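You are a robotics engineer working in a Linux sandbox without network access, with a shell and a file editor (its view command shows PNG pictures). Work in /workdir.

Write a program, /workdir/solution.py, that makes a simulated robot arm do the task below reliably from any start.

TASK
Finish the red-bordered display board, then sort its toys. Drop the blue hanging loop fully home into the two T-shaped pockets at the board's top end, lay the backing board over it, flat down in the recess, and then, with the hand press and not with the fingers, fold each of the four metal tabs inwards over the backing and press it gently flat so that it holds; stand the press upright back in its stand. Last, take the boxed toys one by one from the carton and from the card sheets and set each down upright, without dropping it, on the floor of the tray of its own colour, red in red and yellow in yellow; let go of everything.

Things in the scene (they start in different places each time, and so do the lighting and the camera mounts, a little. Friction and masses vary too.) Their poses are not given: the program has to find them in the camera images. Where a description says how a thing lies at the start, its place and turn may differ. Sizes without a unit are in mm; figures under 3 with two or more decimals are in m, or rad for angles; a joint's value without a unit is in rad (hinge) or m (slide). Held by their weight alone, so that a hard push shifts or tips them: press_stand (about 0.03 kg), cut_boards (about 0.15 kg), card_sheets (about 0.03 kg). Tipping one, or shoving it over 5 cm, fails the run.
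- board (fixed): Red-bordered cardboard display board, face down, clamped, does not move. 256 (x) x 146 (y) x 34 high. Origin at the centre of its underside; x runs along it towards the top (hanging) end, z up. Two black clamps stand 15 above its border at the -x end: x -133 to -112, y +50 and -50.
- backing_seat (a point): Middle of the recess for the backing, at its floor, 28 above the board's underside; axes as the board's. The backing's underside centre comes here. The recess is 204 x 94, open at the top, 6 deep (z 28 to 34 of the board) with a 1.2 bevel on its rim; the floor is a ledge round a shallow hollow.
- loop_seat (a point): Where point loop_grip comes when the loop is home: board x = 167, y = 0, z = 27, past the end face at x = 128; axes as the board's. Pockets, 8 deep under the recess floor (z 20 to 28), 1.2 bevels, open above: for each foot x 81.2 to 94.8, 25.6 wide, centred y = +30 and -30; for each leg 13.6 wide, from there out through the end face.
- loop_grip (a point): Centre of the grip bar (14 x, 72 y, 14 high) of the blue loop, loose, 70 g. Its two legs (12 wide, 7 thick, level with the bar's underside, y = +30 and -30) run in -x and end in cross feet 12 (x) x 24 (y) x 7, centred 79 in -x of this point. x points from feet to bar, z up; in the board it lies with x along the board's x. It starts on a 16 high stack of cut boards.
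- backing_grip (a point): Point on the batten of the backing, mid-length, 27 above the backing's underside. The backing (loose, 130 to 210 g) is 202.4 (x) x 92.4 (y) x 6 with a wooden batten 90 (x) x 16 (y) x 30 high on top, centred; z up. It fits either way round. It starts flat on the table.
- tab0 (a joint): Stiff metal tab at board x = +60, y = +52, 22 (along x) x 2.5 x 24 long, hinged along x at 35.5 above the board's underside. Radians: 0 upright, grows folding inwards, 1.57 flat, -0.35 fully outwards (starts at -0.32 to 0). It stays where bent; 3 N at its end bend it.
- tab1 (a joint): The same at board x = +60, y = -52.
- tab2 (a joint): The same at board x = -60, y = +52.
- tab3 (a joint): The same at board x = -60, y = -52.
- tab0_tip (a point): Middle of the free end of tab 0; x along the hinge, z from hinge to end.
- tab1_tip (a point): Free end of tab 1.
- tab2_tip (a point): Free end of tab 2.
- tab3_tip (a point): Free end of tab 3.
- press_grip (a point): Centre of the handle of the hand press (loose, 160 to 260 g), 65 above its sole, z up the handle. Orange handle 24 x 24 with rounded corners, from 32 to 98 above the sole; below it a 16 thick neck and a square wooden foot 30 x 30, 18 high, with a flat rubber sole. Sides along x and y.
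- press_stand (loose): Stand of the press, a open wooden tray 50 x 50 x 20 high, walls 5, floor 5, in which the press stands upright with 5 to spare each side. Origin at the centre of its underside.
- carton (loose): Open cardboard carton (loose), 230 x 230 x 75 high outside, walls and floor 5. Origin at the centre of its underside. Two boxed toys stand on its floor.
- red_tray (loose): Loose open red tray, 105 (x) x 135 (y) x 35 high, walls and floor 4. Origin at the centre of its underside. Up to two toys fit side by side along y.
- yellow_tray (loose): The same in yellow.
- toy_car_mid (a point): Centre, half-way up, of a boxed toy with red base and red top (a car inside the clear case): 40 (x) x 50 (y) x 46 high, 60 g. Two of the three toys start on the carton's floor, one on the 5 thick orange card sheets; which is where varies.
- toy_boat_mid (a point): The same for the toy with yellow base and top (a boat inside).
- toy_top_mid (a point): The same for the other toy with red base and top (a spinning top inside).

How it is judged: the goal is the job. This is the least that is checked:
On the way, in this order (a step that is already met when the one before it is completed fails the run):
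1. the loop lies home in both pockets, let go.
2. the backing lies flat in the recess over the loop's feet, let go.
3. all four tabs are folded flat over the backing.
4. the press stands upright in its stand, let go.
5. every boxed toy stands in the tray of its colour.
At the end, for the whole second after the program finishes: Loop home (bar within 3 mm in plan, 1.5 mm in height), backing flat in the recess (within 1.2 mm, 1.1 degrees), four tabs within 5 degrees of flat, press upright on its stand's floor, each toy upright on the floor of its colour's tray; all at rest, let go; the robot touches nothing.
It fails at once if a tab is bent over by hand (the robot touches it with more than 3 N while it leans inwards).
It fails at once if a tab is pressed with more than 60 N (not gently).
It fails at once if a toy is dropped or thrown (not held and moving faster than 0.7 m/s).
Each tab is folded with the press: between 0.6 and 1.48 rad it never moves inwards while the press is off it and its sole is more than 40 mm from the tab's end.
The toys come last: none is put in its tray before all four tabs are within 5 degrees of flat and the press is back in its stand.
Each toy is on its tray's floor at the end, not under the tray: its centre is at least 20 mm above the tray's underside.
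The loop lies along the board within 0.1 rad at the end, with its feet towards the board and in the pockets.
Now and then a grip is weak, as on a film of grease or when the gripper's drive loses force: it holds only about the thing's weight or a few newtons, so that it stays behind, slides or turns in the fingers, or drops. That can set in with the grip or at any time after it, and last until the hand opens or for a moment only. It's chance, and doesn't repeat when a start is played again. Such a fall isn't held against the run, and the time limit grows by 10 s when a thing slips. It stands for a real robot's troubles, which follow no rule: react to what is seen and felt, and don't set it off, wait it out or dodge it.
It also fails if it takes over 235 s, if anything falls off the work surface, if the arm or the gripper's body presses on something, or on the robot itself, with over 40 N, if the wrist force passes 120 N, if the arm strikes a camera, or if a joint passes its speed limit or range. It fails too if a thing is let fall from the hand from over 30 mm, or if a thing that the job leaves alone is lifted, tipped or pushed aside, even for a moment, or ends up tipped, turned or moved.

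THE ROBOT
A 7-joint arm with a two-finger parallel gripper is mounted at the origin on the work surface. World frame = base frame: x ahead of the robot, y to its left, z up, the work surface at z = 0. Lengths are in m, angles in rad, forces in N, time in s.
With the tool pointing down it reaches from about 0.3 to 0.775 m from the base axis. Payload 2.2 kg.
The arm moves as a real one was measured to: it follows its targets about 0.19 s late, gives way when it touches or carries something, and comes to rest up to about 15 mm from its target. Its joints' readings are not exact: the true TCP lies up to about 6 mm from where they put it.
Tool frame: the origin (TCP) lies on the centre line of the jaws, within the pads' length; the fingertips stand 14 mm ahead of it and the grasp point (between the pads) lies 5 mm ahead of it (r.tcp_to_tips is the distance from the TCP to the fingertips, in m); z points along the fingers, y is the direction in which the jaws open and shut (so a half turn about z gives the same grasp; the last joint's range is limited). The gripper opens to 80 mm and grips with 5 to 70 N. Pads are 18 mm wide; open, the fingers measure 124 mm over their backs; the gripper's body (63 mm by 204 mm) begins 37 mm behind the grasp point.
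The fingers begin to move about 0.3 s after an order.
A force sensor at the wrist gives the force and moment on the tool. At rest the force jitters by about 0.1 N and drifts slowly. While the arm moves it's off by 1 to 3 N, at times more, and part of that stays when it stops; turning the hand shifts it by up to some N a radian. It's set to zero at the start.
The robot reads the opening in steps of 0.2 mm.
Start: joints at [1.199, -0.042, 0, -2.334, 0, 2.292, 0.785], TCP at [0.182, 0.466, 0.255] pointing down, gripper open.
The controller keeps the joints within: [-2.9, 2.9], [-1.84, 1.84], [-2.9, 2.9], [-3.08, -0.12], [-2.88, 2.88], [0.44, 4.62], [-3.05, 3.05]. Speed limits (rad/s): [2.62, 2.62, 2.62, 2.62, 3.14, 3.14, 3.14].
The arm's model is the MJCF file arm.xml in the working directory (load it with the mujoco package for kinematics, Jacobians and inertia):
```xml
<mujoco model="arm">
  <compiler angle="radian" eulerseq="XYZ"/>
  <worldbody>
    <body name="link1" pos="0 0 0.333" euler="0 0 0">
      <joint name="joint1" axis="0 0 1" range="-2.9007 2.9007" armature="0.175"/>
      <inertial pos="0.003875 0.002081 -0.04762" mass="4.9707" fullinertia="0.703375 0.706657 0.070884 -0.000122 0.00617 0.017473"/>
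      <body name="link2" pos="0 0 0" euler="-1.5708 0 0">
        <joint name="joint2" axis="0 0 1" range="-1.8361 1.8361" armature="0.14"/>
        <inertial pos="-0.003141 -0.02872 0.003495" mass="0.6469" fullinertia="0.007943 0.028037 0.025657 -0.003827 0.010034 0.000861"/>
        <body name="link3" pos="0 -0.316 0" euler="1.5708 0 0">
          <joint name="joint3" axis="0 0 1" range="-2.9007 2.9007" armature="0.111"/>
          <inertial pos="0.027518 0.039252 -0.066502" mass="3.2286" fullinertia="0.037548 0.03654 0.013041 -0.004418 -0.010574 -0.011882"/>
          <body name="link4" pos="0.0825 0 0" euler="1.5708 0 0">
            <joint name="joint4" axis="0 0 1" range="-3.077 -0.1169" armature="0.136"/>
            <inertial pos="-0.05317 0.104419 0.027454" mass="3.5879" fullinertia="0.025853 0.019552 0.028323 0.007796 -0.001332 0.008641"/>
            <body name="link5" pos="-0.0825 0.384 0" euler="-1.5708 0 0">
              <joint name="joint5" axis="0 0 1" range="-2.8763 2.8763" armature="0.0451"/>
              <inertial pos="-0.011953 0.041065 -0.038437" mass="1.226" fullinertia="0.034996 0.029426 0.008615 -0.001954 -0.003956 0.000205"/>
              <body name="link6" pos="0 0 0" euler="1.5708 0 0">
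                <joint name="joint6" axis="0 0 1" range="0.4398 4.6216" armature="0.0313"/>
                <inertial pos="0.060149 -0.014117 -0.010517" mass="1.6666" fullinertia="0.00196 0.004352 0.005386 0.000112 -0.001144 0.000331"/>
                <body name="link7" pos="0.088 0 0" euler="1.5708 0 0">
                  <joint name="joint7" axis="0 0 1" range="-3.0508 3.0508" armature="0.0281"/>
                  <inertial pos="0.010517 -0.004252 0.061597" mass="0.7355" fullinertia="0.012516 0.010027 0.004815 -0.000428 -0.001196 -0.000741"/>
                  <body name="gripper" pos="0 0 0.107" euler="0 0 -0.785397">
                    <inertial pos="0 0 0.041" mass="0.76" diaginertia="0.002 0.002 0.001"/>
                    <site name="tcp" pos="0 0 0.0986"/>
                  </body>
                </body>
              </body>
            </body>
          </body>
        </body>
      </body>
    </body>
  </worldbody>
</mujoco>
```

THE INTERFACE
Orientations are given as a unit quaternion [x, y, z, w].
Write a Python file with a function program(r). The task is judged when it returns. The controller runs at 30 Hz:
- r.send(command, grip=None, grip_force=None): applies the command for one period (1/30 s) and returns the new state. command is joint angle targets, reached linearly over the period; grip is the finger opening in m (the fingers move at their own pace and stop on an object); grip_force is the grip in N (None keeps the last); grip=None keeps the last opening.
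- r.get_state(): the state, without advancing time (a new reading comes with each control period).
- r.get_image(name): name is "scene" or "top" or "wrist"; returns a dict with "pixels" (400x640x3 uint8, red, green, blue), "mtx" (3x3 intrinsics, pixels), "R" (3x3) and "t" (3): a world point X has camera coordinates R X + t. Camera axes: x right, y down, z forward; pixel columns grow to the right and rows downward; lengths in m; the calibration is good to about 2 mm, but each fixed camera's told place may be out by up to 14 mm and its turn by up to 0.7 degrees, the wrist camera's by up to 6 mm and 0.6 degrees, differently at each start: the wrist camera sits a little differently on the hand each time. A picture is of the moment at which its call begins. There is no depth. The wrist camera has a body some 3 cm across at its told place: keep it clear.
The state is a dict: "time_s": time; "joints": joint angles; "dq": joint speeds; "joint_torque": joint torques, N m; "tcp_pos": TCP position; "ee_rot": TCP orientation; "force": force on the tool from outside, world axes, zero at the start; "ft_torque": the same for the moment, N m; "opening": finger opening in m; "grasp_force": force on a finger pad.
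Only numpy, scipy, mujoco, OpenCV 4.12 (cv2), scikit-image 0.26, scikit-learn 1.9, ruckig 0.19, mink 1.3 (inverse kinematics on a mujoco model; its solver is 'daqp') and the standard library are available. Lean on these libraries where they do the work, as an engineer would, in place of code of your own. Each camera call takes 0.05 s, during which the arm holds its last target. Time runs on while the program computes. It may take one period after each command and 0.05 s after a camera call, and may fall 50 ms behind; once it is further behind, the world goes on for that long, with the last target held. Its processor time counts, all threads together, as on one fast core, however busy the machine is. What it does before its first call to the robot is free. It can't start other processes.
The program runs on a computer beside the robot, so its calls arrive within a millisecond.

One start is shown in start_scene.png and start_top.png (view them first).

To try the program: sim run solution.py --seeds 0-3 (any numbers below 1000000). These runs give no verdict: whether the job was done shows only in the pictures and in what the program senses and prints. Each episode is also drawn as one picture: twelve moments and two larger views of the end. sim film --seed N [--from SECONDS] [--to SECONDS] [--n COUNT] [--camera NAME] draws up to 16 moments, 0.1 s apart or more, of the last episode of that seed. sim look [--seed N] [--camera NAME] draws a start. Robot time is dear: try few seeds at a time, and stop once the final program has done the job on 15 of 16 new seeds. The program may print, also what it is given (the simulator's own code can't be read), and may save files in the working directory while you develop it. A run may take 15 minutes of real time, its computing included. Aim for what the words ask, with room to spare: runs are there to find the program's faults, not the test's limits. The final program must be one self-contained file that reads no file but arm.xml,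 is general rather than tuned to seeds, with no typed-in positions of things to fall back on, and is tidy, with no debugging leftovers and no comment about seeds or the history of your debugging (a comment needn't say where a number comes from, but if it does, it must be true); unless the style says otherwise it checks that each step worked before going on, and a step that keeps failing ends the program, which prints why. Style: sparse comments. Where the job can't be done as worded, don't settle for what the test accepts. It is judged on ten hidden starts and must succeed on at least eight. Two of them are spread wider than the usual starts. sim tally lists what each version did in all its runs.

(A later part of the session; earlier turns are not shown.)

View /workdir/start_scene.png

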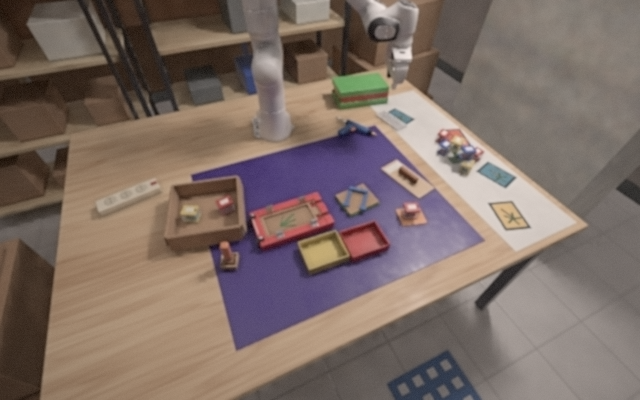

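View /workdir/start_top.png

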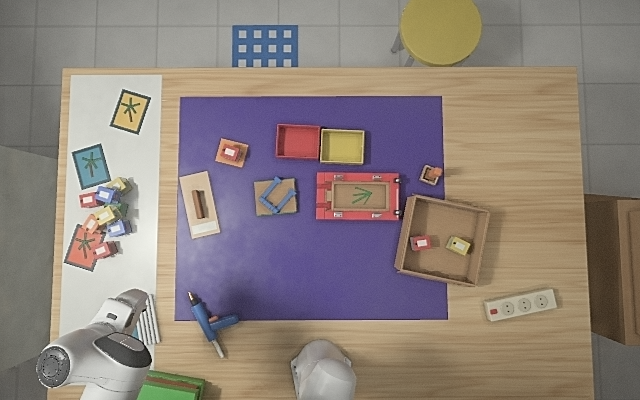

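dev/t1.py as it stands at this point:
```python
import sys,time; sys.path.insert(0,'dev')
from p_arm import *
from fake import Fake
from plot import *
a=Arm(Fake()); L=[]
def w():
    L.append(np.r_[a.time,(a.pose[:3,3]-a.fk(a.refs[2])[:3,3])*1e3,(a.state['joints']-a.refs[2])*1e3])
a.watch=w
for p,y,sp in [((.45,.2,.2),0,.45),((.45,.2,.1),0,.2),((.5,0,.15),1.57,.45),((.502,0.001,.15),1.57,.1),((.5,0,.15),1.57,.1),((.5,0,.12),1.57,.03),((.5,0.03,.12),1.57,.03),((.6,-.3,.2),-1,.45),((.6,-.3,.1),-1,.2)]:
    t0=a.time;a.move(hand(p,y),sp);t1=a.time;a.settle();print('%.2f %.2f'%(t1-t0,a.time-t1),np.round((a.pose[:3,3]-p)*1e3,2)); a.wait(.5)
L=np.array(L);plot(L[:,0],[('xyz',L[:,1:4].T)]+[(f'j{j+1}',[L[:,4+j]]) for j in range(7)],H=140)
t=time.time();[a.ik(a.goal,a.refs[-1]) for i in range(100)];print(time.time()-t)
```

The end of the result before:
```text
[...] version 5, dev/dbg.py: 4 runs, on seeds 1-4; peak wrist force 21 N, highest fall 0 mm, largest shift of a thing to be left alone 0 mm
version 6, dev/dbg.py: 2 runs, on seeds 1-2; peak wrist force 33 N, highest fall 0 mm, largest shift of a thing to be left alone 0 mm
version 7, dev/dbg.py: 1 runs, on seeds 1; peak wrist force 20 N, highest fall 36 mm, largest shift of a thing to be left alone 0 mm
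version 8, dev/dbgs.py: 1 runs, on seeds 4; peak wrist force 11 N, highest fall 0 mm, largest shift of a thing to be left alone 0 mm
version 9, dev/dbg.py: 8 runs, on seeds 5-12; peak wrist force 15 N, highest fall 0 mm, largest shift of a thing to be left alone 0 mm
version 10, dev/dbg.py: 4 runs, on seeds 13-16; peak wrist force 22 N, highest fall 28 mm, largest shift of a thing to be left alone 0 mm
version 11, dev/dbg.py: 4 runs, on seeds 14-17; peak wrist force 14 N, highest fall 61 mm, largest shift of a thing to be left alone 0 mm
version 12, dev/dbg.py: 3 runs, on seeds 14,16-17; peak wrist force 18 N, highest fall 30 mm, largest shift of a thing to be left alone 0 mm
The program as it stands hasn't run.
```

```bash
cd /workdir; sed -n 125,440p dev/p_job.py
```

```bash
cd /workdir; cat > dev/t1.py <<'E'
import pickle,sys,numpy as np
np.set_printoptions(precision=1,suppress=True,linewidth=160)
L=pickle.load(open(f'data/run_{sys.argv[1]}.pkl','rb'));a,b=float(sys.argv[2]),float(sys.argv[3])
for c,s,k in L['log'][::int(sys.argv[4])]:
    if a<=s['time_s']<=b: print('%.2f'%s['time_s'],np.array(s['tcp_pos'])*1e3,np.array(s['force']),np.array(s['ft_torque'])*10,'%.1f %.1f %.1f'%(s['opening']*1e3,k['grip']*1e3,s['grasp_force']))
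E
python dev/t1.py c167 11.8 15.6 2; echo; python dev/t1.py c167 21.5 23.6 3
```

```text
        DBG('refine', thing.name, share, (pose - thing.pose)[:3, 3] * 1e3, view=view, shape=thing.shape, T=pose)
        if share > least:
            thing.pose = pose
        return share > least

    def sight(self, thing, distance, yaw=None, **limits):
        """Look at a thing and update its pose, from other sides too if glare hides it."""
        yaw = self.arm.plan.current_position[3] if yaw is None else yaw
        for turn, farther in ((0, 0), (0.9, 0.05), (-0.9, 0.09)):
            view = self.look(thing.centre, distance + farther, yaw + turn)
            if self.refine(view, thing, **limits):
                return view
        raise Mishap(f"the wrist camera does not show the {thing.name}")

    def relocate(self, thing, reach):
        """Find a thing within about `reach` of its last known place, whichever way it lies, from two sides."""
        centre, support = thing.centre * (1, 1, 0) + 0.02 * UP, self.scene.relief(thing)
        for distance, around in ((0.28, reach), (0.36, 0.18)):
            first = self.look(centre, distance)
            views = [first, self.look(centre, distance, yaw_of(first.tool) - 1.9 * np.sign(self.twist(first.tool)))]
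            spots = centre[:2] + grid(around, around, 1.8 * thing.all_round.grain)
            for other in self.scene.things:
                if other is not thing and other.name == thing.name:
                    spots = spots[other.gap(spots) > 0.005]
            near = first.shows(np.c_[spots, support(spots) + 0.02], *thing.cue[:2], 0.035)
            if not near.any():
                continue
            pose, score = detect_fallen(views, thing, spots[near], support)
            pose = fit(views, thing.all_round, pose, (3, 3, 3, 3, 3, 3), frame(apply(pose, thing.middle)), (6, 4, 3))
            for v in views: DBG('relocate', thing.name, score, pose[:3, 3] * 1e3, pose[2, :3], view=v, shape=thing.all_round, T=pose)
            if score > (0.42 if around == reach else 0.35):
                middle = apply(pose, thing.middle)
                settled = self.resting(thing, levelled(pose, upward_axis(pose)), middle[:2], support(middle[:2])[0])
                leans = angle_of(inv(pose) @ settled) > (0.04 if thing.symmetry == 1 else 0.17)
                thing.pose = pose if leans or abs(middle - apply(settled, thing.middle))[2] > 7 * MM else settled
                return
        raise Failure(f"cannot find the {thing.name} again")

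    # ------------------------------------------------------------ moving

    def twist(self, T):
        """About where the last joint would be for this tool pose, with the sign of the tool's yaw."""
        return self.arm.coordinates(T)[3] - np.arctan2(T[1, 3], T[0, 3]) - np.pi / 4

    def reachable(self, T):
        return abs(self.twist(T)) < 2.8 and np.hypot(*T[:2, 3]) < 0.78

    def effort(self, T):
        return abs(self.arm.coordinates(T)[3] - self.arm.plan.current_position[3]) + 100 * (not self.reachable(T))

    def clash(self, tools, opening, load=None, skip=None, margin=4 * MM):
        """How far the hand and its load (thing, pose in hand) would have to rise at these poses to clear everything."""
        camera = self.mount[:3, 3] + [[-0.018], [0.018]]
        points = [cloud(box) for box in HAND_BOXES + [camera] + finger_boxes(opening)]
        if load:
            skip = load[0]
            points += [apply(load[1], cloud(box)) for box in skip.boxes]
        points = np.vstack(points)
        points = np.vstack([apply(T, points) for T in tools])
        points = points[points[:, 2] < points[:, 2].min() + 0.12]
        rise = -points[:, 2].min()
        for thing in self.scene.things:
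            for box in thing.boxes if thing is not skip else []:
                top = top_of(thing.pose, box)
                low = points[points[:, 2] < top - rise]
                low = low[plan_gap(low, thing.pose, box) < margin]
                rise = max(rise, top - low[:, 2].min(initial=top - rise))
        return rise

    def glide(self, T, speed, blend=0.0):
        """A move through free space: gentle with a load, gentler with a weak grip, and stopped by a bump."""
        arm = self.arm
        accel = 1.2 if not self.held else 0.35 if self.weak else 0.7
        start = arm.state["force"] * (1, 1, 0)
        if arm.move(T, speed, accel, blend, until=lambda: np.linalg.norm(arm.state["force"] - start) > 18):
            raise Mishap("the hand bumped into something")

    def travel(self, T):
        """Go over everything in the way to T, or to the lowest clear pose above it."""
        arm = self.arm

        def height():
            start, end = arm.coordinates(arm.goal), arm.coordinates(T)
            count = 3 + int(np.linalg.norm((end - start) * (1, 1, 0, 0.1, 0.1, 0.1)) / 0.025)
            path = [hand((*x[:2], 0), x[3], x[4:]) for x in np.linspace(start, end, count)]
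            load = self.held and (self.held, self.in_hand)
            return self.clash(path, max(arm.grip, arm.state["opening"]), load, margin=0.014) + (0.016 if load else 0.02)

        for _ in range(2 if self.held else 1):
            level = height()
            if arm.goal[2, 3] > level - 4 * MM:
                break
            self.glide(raised(arm.goal, level - arm.goal[2, 3]), 0.25, 0 if self.held else 3 * MM)
            if self.held:
                self.inspect()
        self.source = None
        self.glide(raised(T, max(0, level - T[2, 3])), 0.3 if self.held else 0.45)

    def free_spot(self, thing):
        """The nearest place on the table, well within reach, with room to turn a thing over."""
        spots = grid(0.12, 0.33, 0.015) + (0.43, 0)
        spots = spots[np.abs(np.hypot(*spots.T) - 0.46) < 0.11]
        room = np.min([other.gap(spots) for other in self.scene.things if other is not thing], 0)
        distance = np.linalg.norm(spots - self.arm.goal[:2, 3], axis=1)
        return spots[np.argmax(np.minimum(room, 0.13) - 0.05 * distance)]

    # ------------------------------------------------------------ holding

    @property
    def weak(self):
        return self.arm.state["grasp_force"] < 0.85 * GRIP

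    def feel(self):
        """Runs every period: tighten a grip that falters, and notice a thing leaving the fingers."""
        if not self.held:
            return
        if self.arm.state["grasp_force"] > 1:
            self.held.pose = self.arm.pose @ self.in_hand
        if self.weak:
            self.arm.grip_force, self.faltered = TIGHT_GRIP, True
        if self.arm.state["opening"] < self.width - 5 * MM:
            thing, self.held, self.arm.payload = self.held, None, 0.0
            self.arm.halt() if self.arm.soft else self.arm.brake()
            raise Mishap(f"the {thing.name} left the fingers")

    def slide(self, view, low, high):
        """Where the held thing shows best along the fingers, its score there, and its score where it was last seen."""
        shifts, last = np.arange(low, high, 0.25) * MM, self.baseline + self.slid
        poses = np.array([view.tool @ frame(shift * UP) @ self.as_taken for shift in shifts])
        score = scores(view, self.held.close_up, poses, 0.8 * MM, 1000)
        peak = np.argmax(score * (1 - 10 * np.abs(shifts - last)))
        weight = np.maximum(score - 0.7 * score[peak], 1e-9) * (np.abs(shifts - shifts[peak]) < 3 * MM)
        return weight @ shifts / weight.sum(), score[peak], np.interp(last, shifts, score)

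    def inspect(self):
        """Check the held thing in the picture and follow its sliding; give up a bad grip while still over the source."""
        view, thing = self.snap(), self.held
        shift, best, unmoved = self.slide(view, -12, 28)
        self.in_view = best > 0.5 * self.clarity
        if self.in_view and unmoved < 0.6 * best and (self.faltered or abs(shift - self.baseline) > 2.5 * MM):
            self.slid = shift - self.baseline
            self.in_hand = frame(self.slid * UP) @ self.as_taken
        DBG('inspect', thing.name, (shift - self.baseline) * 1e3, best / self.clarity, unmoved / max(best, 1e-3), self.arm.state["grasp_force"], 'SLID' if self.slid else '', view=view, shape=thing.close_up, T=view.tool @ self.in_hand)
        if self.faltered and not self.in_view:
            raise Mishap(f"the {thing.name} has turned in the fingers")
        if self.source is not None and (self.weak or self.slid > 2.5 * MM):
            raise Mishap(f"the grip on the {thing.name} is weak")

    def take(self, thing, tool, width, spare=0.016):
        arm = self.arm
        arm.grip, arm.grip_force = width + spare, GRIP
        self.travel(tool)
        arm.fingers(arm.grip)
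        self.glide(raised(tool, 0.02), 0.2, 4 * MM)
        rest = arm.state["force"][2]
        if arm.move(tool, 0.05, until=lambda: arm.state["force"][2] - rest > 9):
            raise Mishap(f"the fingers bumped on the way to the {thing.name}")
        arm.settle()
        arm.fingers(0.0)
        DBG('closed', thing.name, arm.state["opening"] * 1e3, arm.state["grasp_force"])
        if abs(arm.state["opening"] - width) > 3 * MM:
            raise Mishap(f"the fingers missed the {thing.name}")
        self.held, self.width, self.source = thing, arm.state["opening"], thing.pose
        view = self.snap()
        if thing.symmetry == 1:
            thing.pose = fit([view], thing.shape, thing.pose, (0.7, 0.7, 0.3, 0.1, 0.1, 0.4), view.tool, (6, 4, 3, 2))
        self.in_hand = self.as_taken = inv(view.tool) @ thing.pose
        self.baseline, self.slid, self.faltered, self.in_view = 0.0, 0.0, False, True
        self.baseline, self.clarity, _ = self.slide(view, -5, 5)
        self.clarity = max(self.clarity, 0.12)
        DBG('baseline', self.baseline * 1e3, self.clarity, (thing.pose - self.source)[:3, 3] * 1e3, view=view, shape=thing.close_up, T=thing.pose)
        arm.payload = thing.mass
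        self.glide(raised(tool, 0.007), 0.05)
        arm.wait(0.1)
        self.inspect()

    def tool_for(self, pose):
        return pose @ inv(self.in_hand)

    def lower(self, pose, force, beyond=3 * MM, speed=0.02):
        """Lower the held thing towards `pose` and bear down on it; returns its height above that and the force felt."""
        arm = self.arm
        rest = arm.mean_force()[2]
        arm.move(raised(self.tool_for(pose), -beyond), speed, until=lambda: arm.state["force"][2] - rest > 0.5 * force + 3)
        arm.halt()
        arm.bear_down(force, 0.3)
        felt = arm.mean_force(7)[2] - rest
        height = (arm.pose @ self.in_hand - pose)[2, 3]
        DBG('lower', (inv(pose) @ arm.pose @ self.in_hand)[:3, 3] * 1e3, felt)
        arm.bear_down(0, 0.2)
        return height, felt

    def seat(self, pose, hover, force, tolerance):
        """From above `pose`, put the held thing down there, trying a little to each side if it catches on a rim."""
        for x, y in 0.75 * tolerance * np.array([(0, 0), (1, 0), (-1, 0), (0, 1), (0, -1)]):
            target = pose @ flat(x, y, 0)
            if x or y:
                self.glide(raised(self.arm.goal, 3 * MM), 0.05)
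            for _ in range(2):
                slid = self.slid
                self.glide(raised(self.tool_for(target), hover), 0.15)
                self.arm.settle(0.4 * MM)
                self.inspect()
                if abs(self.slid - slid) < MM:
                    break
            height, slid = self.lower(target, force)[0], self.slid
            if height > tolerance:
                self.inspect()
            if height - (self.slid - slid) < tolerance:
                return
        raise Mishap(f"the {self.held.name} does not go down into its place")

    def carry(self, pose):
        self.travel(self.tool_for(pose))
        self.arm.wait(0.1)
        self.inspect()

    def release(self, spare=0.012):
        self.held, self.arm.payload = None, 0.0
        self.arm.fingers(self.width + spare)

    # ------------------------------------------------------------ recovering

    def resting(self, thing, turned, spot, height=0.0):
        """Pose of a thing with the given rotation that rests at a height with its middle over a spot."""
        T = frame((*spot, height)) @ turned @ frame(-thing.middle)
        return raised(T, height - min(apply(T, lattice(box, 2))[:, 2].min() for box in thing.boxes))

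    def park(self):
        """Set the held thing down, where it was taken if still above there, and let go."""
        thing, arm = self.held, self.arm
        if self.source is not None:
            pose, self.source = self.source, None
        else:
            now = arm.pose @ self.in_hand
            spot, height = self.parking_place(thing)
            pose = self.resting(thing, levelled(now, upward_axis(now)), spot, height)
            self.glide(raised(arm.goal, 0.01), 0.1)
            tool = self.tool_for(pose)
            path = [frame((tool - arm.goal)[:3, 3] * (s, s, 0)) @ arm.goal for s in np.linspace(0, 1, 15)]
            rise = self.clash(path, self.width, (thing, self.in_hand), margin=0.02) + 0.02
            self.glide(raised(arm.goal, max(rise, 0)), 0.15)
            self.glide(raised(tool, arm.goal[2, 3] - tool[2, 3]), 0.2)
        above = raised(self.tool_for(pose), 0.018)
        if arm.goal[2, 3] > above[2, 3]:
            self.glide(above, 0.1)
        self.lower(pose, 4, 0.008, 0.03)
        self.release()
        thing.pose = pose

    def parking_place(self, thing):
        return self.free_spot(thing), 0.0

    def recover(self, thing):
        """Empty the hand and get the thing ready for a new grip; returns whether it had to be searched for."""
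        reach = 0.04 if self.held else 0.11
        put_back = self.held and self.in_view and self.source is not None
        if self.held:
            self.park()
        self.arm.fingers(min(0.08, max(self.arm.grip, self.arm.state["opening"] + 0.012)))
        if put_back and tilt_of(thing.pose) < 0.01:
            return False
        self.arm.move(self.arm.goal @ frame(-0.05 * UP), 0.1)
        self.arm.grip = 0.08
        self.relocate(thing, reach)
        for _ in range(5):
            if tilt_of(thing.pose) < (0.6 if thing.symmetry == 1 else 0.17):
                return True
            if thing.symmetry == 1:
                break
            leaned = thing.pose[2, :3] @ upward_axis(thing.pose) < 0.98
            if not self.quarter_turn(thing):
                self.move_into_open(thing)
            if leaned or tilt_of(thing.pose) < 0.17:
                self.arm.grip = 0.08
                self.relocate(thing, 0.04)
        raise Failure(f"cannot stand the {thing.name} upright")

    def quarter_turn(self, thing):
        """Turn a lying thing a quarter turn towards upright with a tilted hand, if its place allows that."""
        T, up = thing.pose, upward_axis(thing.pose)
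        point = apply(T, 68 * MM * UP if thing is self.scene.press else thing.middle)
        if T[2, :3] @ up < 0.98 or not 0.32 < np.hypot(*point[:2]) < 0.6:
            return False
        for jaws in (s * np.eye(3)[k] for k in (0, 1) for s in (1, -1) if not up[k]):
            new_up = UP if up[2] == 0 else np.cross(jaws, up)
            tool = aimed(point + 5 * MM * UP, T[:3, :3] @ jaws, -T[:3, :3] @ (up + new_up))
            width = np.ptp(thing.boxes[-1], axis=0) @ np.abs(jaws)
            if tool[:2, 1] @ point[:2] > 0.85 * np.hypot(*point[:2]) and self.clash([tool], width + 0.02, skip=thing) < 0:
                self.say(f"turning the {thing.name} up")
                self.take(thing, tool, width, 0.02)
                self.move_to(self.resting(thing, levelled(T, new_up), self.free_spot(thing)))
                return True
        return False

    def move_into_open(self, thing):
        """Take a lying or leaning thing from above and lay it in an open place, ready for a quarter turn."""
        T, up = thing.pose, upward_axis(thing.pose)
        if thing is self.scene.press:
            holds = [(z, k, 0.03 if z < 18 else 0.024, lift) for z in (44, 58, 72, 86, 10) for k in (0, 1) for lift in (2, 7)]
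        else:
            holds = [(23, k, width, lift) for k, width in enumerate((0.04, 0.05, 0.046)) for lift in (3, 9, 14, 19)]
        own = apply(T, np.vstack([cloud(box) for box in thing.boxes]))
        options = []
        for (z, k, width, lift), sign, lean, spare in product(holds, (1, -1), (0, 0.45, -0.45), (0.02, 0.01)):
            jaws = sign * T[:3, k]
            tool = aimed(apply(T, z * MM * UP) + lift * MM * UP, jaws, lean * np.cross(jaws, UP) - UP)
            local = apply(inv(tool), own)
            if abs(jaws[2]) < 0.72 and not np.any((np.abs(local[:, 0]) < 0.034) & (local[:, 2] < -0.03)):
                cost = 0.1 * lift - 50 * spare + 3 * abs(lean) + 6 * abs(jaws[2]) + 0.3 * self.effort(tool) + (z < 18)
                options.append((cost, tool, width, spare))
        tightest = 8 * MM
        choice = None
        for _, *option in sorted(options, key=lambda option: option[0]):
            rise = self.clash(option[:1], option[1] + option[2], skip=thing, margin=2 * MM)
            if rise < tightest:
```

```text
11.91 [629.3 210.1 146.9] [ 0.1  0.3 -0.3] [ 0.  -0.5  0. ] 80.0 30.0 0.0
11.97 [629.4 210.2 146.7] [ 0.1 -0.  -0.2] [-0.1 -0.2  0.1] 80.0 30.0 0.0
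12.04 [630.1 210.5 145.3] [-0.7 -0.2  1. ] [-0.4  0.2  0. ] 80.0 30.0 0.0
12.11 [632.2 212.4 140.9] [-1.2 -1.   1.6] [-0.5  0.4 -0. ] 80.0 30.0 0.0
12.18 [636.5 216.5 132. ] [-0.8  0.1  1.3] [-0.7  0.3  0.1] 78.8 30.0 0.0
12.24 [642.3 222.2 119.4] [-0.9  3.1  0.5] [-0.1 -0.1  0.1] 73.8 30.0 0.0
12.31 [649.  228.9 105.2] [0.7 1.2 0.2] [ 0.1 -0.4 -0. ] 67.5 30.0 0.0
12.38 [655.4 235.4  91.2] [ 0.2  1.8 -1.3] [ 0.5 -0.8  0. ] 61.0 30.0 0.0
12.44 [660.8 241.   79.5] [ 0.8  1.2 -2.1] [ 0.8 -1.   0.1] 54.2 30.0 0.0
12.51 [664.1 244.7  71.8] [ 1.5 -0.1 -1.5] [ 0.8 -1.  -0. ] 47.8 30.0 0.0
12.57 [665.5 246.4  68.3] [ 0.7  0.5 -1.1] [ 0.6 -0.7 -0.1] 41.0 30.0 0.0
12.64 [665.8 246.9  67.4] [ 0.1  0.5 -0. ] [ 0.4 -0.3  0.1] 34.2 30.0 0.0
12.71 [665.9 246.9  67.2] [ 0.1 -0.  -0.2] [ 0.1 -0.3 -0. ] 31.0 30.0 0.0
12.78 [666.  246.9  67. ] [0.3 0.2 0.1] [ 0.  -0.4 -0.1] 30.2 30.0 0.0
12.84 [666.1 246.9  66.8] [-0.   0.6 -0.1] [ 0.3 -0.4  0. ] 30.0 30.0 0.0
12.91 [666.2 246.9  66.1] [-0.2  0.8  0.6] [ 0.3 -0.2  0. ] 30.0 30.0 0.0
12.97 [666.3 247.   63.7] [-0.5  0.9  0.6] [ 0.1 -0.4 -0. ] 30.0 30.0 0.0
13.04 [666.4 247.1  59.9] [-0.5  1.2 -0.9] [ 0.2 -0.4  0. ] 30.0 30.0 0.0
13.11 [666.6 247.2  56.2] [-0.2  0.2 -0.2] [-0.2  0.  -0. ] 30.0 30.0 0.0
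13.18 [667.8 248.3  53.4] [-0.7  0.4  0.7] [-0.6  0.3 -0.1] 30.0 30.0 0.0
13.24 [670.7 251.1  50.6] [0.2 0.8 0.2] [ 0.1 -0.3  0.1] 30.0 30.0 0.0
13.31 [673.4 253.9  47.4] [ 0.5 -0.1 -0.1] [ 0.9 -1.1  0.2] 30.0 30.0 0.0
13.38 [674.8 254.5  47.1] [0.1 1.2 1.1] [ 0.2 -0.5  0.5] 30.0 30.0 0.1
13.44 [674.5 253.8  46.8] [1.4 1.  6.1] [ 2.9 -2.4  0.2] 30.0 30.0 2.8
13.51 [674. 253.  47.] [0.9 1.2 6.6] [ 3.  -3.5  0.2] 30.0 30.0 3.1
13.57 [673.4 252.2  47. ] [0.2 1.6 7.1] [ 3.8 -0.8 -0.1] 30.0 30.0 3.6
13.64 [673.4 252.2  47. ] [-0.3  1.5  8.5] [2.1 0.6 0.2] 30.0 30.0 4.2
13.71 [673.4 252.1  46.9] [0.4 2.  8.8] [ 3.2 -0.4  0.2] 30.0 30.0 4.5
13.78 [673.4 252.1  46.9] [0.3 2.1 8.9] [ 3.5 -0.5  0.1] 30.0 30.0 4.6
13.84 [673.4 252.1  46.9] [0.3 2.2 9.5] [ 3.9 -0.4  0.1] 30.0 30.0 4.8
13.91 [673.4 252.1  46.9] [0.4 2.3 9.8] [ 4.4 -0.2  0.1] 30.0 30.0 4.9
13.97 [673.4 252.1  46.9] [0.1 2.8 9.6] [ 4.7 -0.1  0. ] 30.0 30.0 4.9
14.04 [673.4 252.   46.9] [0.2 2.9 9.7] [ 5.   0.1 -0. ] 30.0 30.0 4.9
14.11 [673.4 252.1  46.9] [0.1 3.2 9.5] [ 5.4  0.3 -0. ] 30.0 30.0 4.9
14.18 [673.4 252.   46.9] [0.1 3.2 9.7] [5.7 0.4 0. ] 30.0 30.0 4.9
14.24 [673.4 252.   46.9] [-0.1  3.4  9.7] [6.1 0.6 0. ] 30.0 30.0 4.9
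14.31 [673.4 252.   46.9] [-0.   3.5  9.8] [ 6.5  0.8 -0. ] 30.0 30.0 4.9
14.38 [673.4 252.   46.9] [-0.2  3.8  9.7] [6.8 0.9 0. ] 30.0 30.0 4.9
14.44 [673.4 252.   46.9] [-0.1  4.   9.6] [7.2 1.1 0.1] 30.0 30.0 4.9
14.51 [673.4 252.   46.9] [-0.4  4.   9.6] [ 7.4  1.  -0. ] 30.0 30.0 4.9
14.57 [673.4 251.9  46.9] [-0.4  4.1  9.4] [7.9 1.3 0.1] 30.0 30.0 4.9
14.64 [673.4 251.9  46.9] [-0.4  3.7  9.8] [ 7.2  1.3 -0.1] 30.0 30.0 5.0
14.71 [673.6 251.6  46.9] [-0.8  3.5 10.2] [ 7.1  1.5 -0.1] 30.0 30.0 5.0
14.78 [673.7 251.2  46.9] [-0.5  4.   9.8] [ 7.1  1.6 -0.3] 30.0 30.0 5.0
14.84 [673.9 250.8  46.9] [-0.5  4.1 10. ] [ 7.2  1.6 -0.2] 30.0 0.0 5.1
14.91 [674.  250.5  46.9] [-0.3  3.9 10. ] [ 7.1  1.7 -0.3] 30.0 0.0 5.1
14.97 [674.  250.5  46.9] [-0.6  3.8 10.1] [ 6.8  1.5 -0.3] 30.0 0.0 5.1
15.04 [674.  250.4  46.9] [-0.3  3.6 10.1] [ 6.9  1.6 -0.3] 30.0 0.0 5.1
15.11 [673.9 250.2  46.8] [-5.3 -0.5 16.2] [-2.9 14.1 -0.6] 28.8 0.0 8.1
15.18 [673.5 248.3  46.7] [-5.4 -0.9 14.6] [-2.5 12.3 -0.5] 23.8 0.0 7.2
15.24 [673.  246.3  46.7] [-5.2 -1.2 14.2] [-4.9 10.9 -0.2] 17.5 0.0 7.0
15.31 [672.8 244.5  46.6] [-4.3 -1.8 13.9] [-5.6 10.6 -0.3] 11.0 0.0 7.5
15.38 [672.8 243.4  46.7] [-3.2 -1.7 12.7] [-3.2  7.   0. ] 4.5 0.0 6.5
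15.44 [672.8 243.3  46.7] [-0.9 -0.9 11.8] [-3.   1.8 -0.2] 1.2 0.0 6.0
15.51 [672.8 243.4  46.7] [-0.9 -0.6 11.8] [-2.3  1.9 -0.2] 0.5 12.8 6.0
15.57 [672.8 243.3  46.7] [-0.8 -1.  12. ] [-2.6  1.7 -0.1] 0.5 12.8 6.0

21.59 [664.8 241.8  93.6] [ 0.6  0.5 -1.7] [-0.3 -0.   0.1] 30.0 30.0 0.0
21.69 [665.6 242.8  81.5] [0.5 0.1 0.4] [-0.4  0.1  0.2] 30.0 30.0 0.0
21.79 [666.4 243.8  71.2] [ 1.1  1.1 -1.1] [-0.5  0.1  0.3] 30.0 30.0 0.0
21.89 [667.1 244.8  67.1] [ 0.5  0.1 -1. ] [-0.3 -0.3  0.1] 30.0 30.0 0.0
21.99 [667.3 245.   66.7] [ 0.4  0.1 -0.3] [-0.5 -0.1  0. ] 30.0 30.0 0.0
22.09 [667.4 245.   65.4] [ 0.5 -0.2  0.6] [-0.5 -0.2 -0.1] 30.0 30.0 0.0
22.19 [667.5 245.1  60.1] [-0.   0.5  0.2] [-0.5 -0.2  0. ] 30.0 30.0 0.0
22.29 [667.5 245.1  55. ] [-0.5 -0.2 -0.5] [-0.6 -0.1  0. ] 30.0 30.0 0.0
22.39 [667.6 245.1  50.7] [0.1 0.8 0.6] [-0.5 -0.2  0. ] 30.0 30.0 0.0
22.49 [667.6 245.2  45.7] [-0.1  0.1  0.1] [-0.5 -0.   0. ] 30.0 30.0 0.0
22.59 [667.6 245.1  40.8] [ 0.5 -0.3 -0.3] [-0.4 -0.1 -0. ] 30.0 30.0 0.0
22.69 [667.6 245.2  36.3] [ 1.  -0.4 -0.2] [-0.6 -0.1 -0. ] 30.0 30.0 0.0
22.79 [667.6 245.2  34.7] [0.1 0.2 0. ] [-0.6  0.1 -0.1] 30.0 30.0 0.0
22.89 [667.6 245.2  34.7] [ 0.2  0.2 -0.1] [-0.5 -0.   0. ] 30.0 0.0 0.0
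22.99 [667.6 245.1  34.7] [ 0.2  0.3 -0.1] [-0.5 -0.1  0. ] 30.0 0.0 0.0
23.09 [667.5 245.2  34.7] [ 0.3  0.2 -0. ] [-0.5 -0.  -0. ] 30.0 0.0 0.0
23.19 [667.5 245.2  34.7] [0.5 0.3 0.1] [-0.6  0.   0. ] 23.8 0.0 0.0
23.29 [667.6 245.1  34.7] [0.1 0.2 0.1] [-0.5 -0.  -0. ] 14.2 0.0 0.0
23.39 [667.6 245.2  34.7] [0.  0.2 0.4] [-0.7  0.   0.1] 13.8 0.0 50.0
23.54 [667.6 245.1  34.7] [ 0.2  0.3 -0. ] [-0.2 -0.4  0. ] 14.0 0.0 7.4
```

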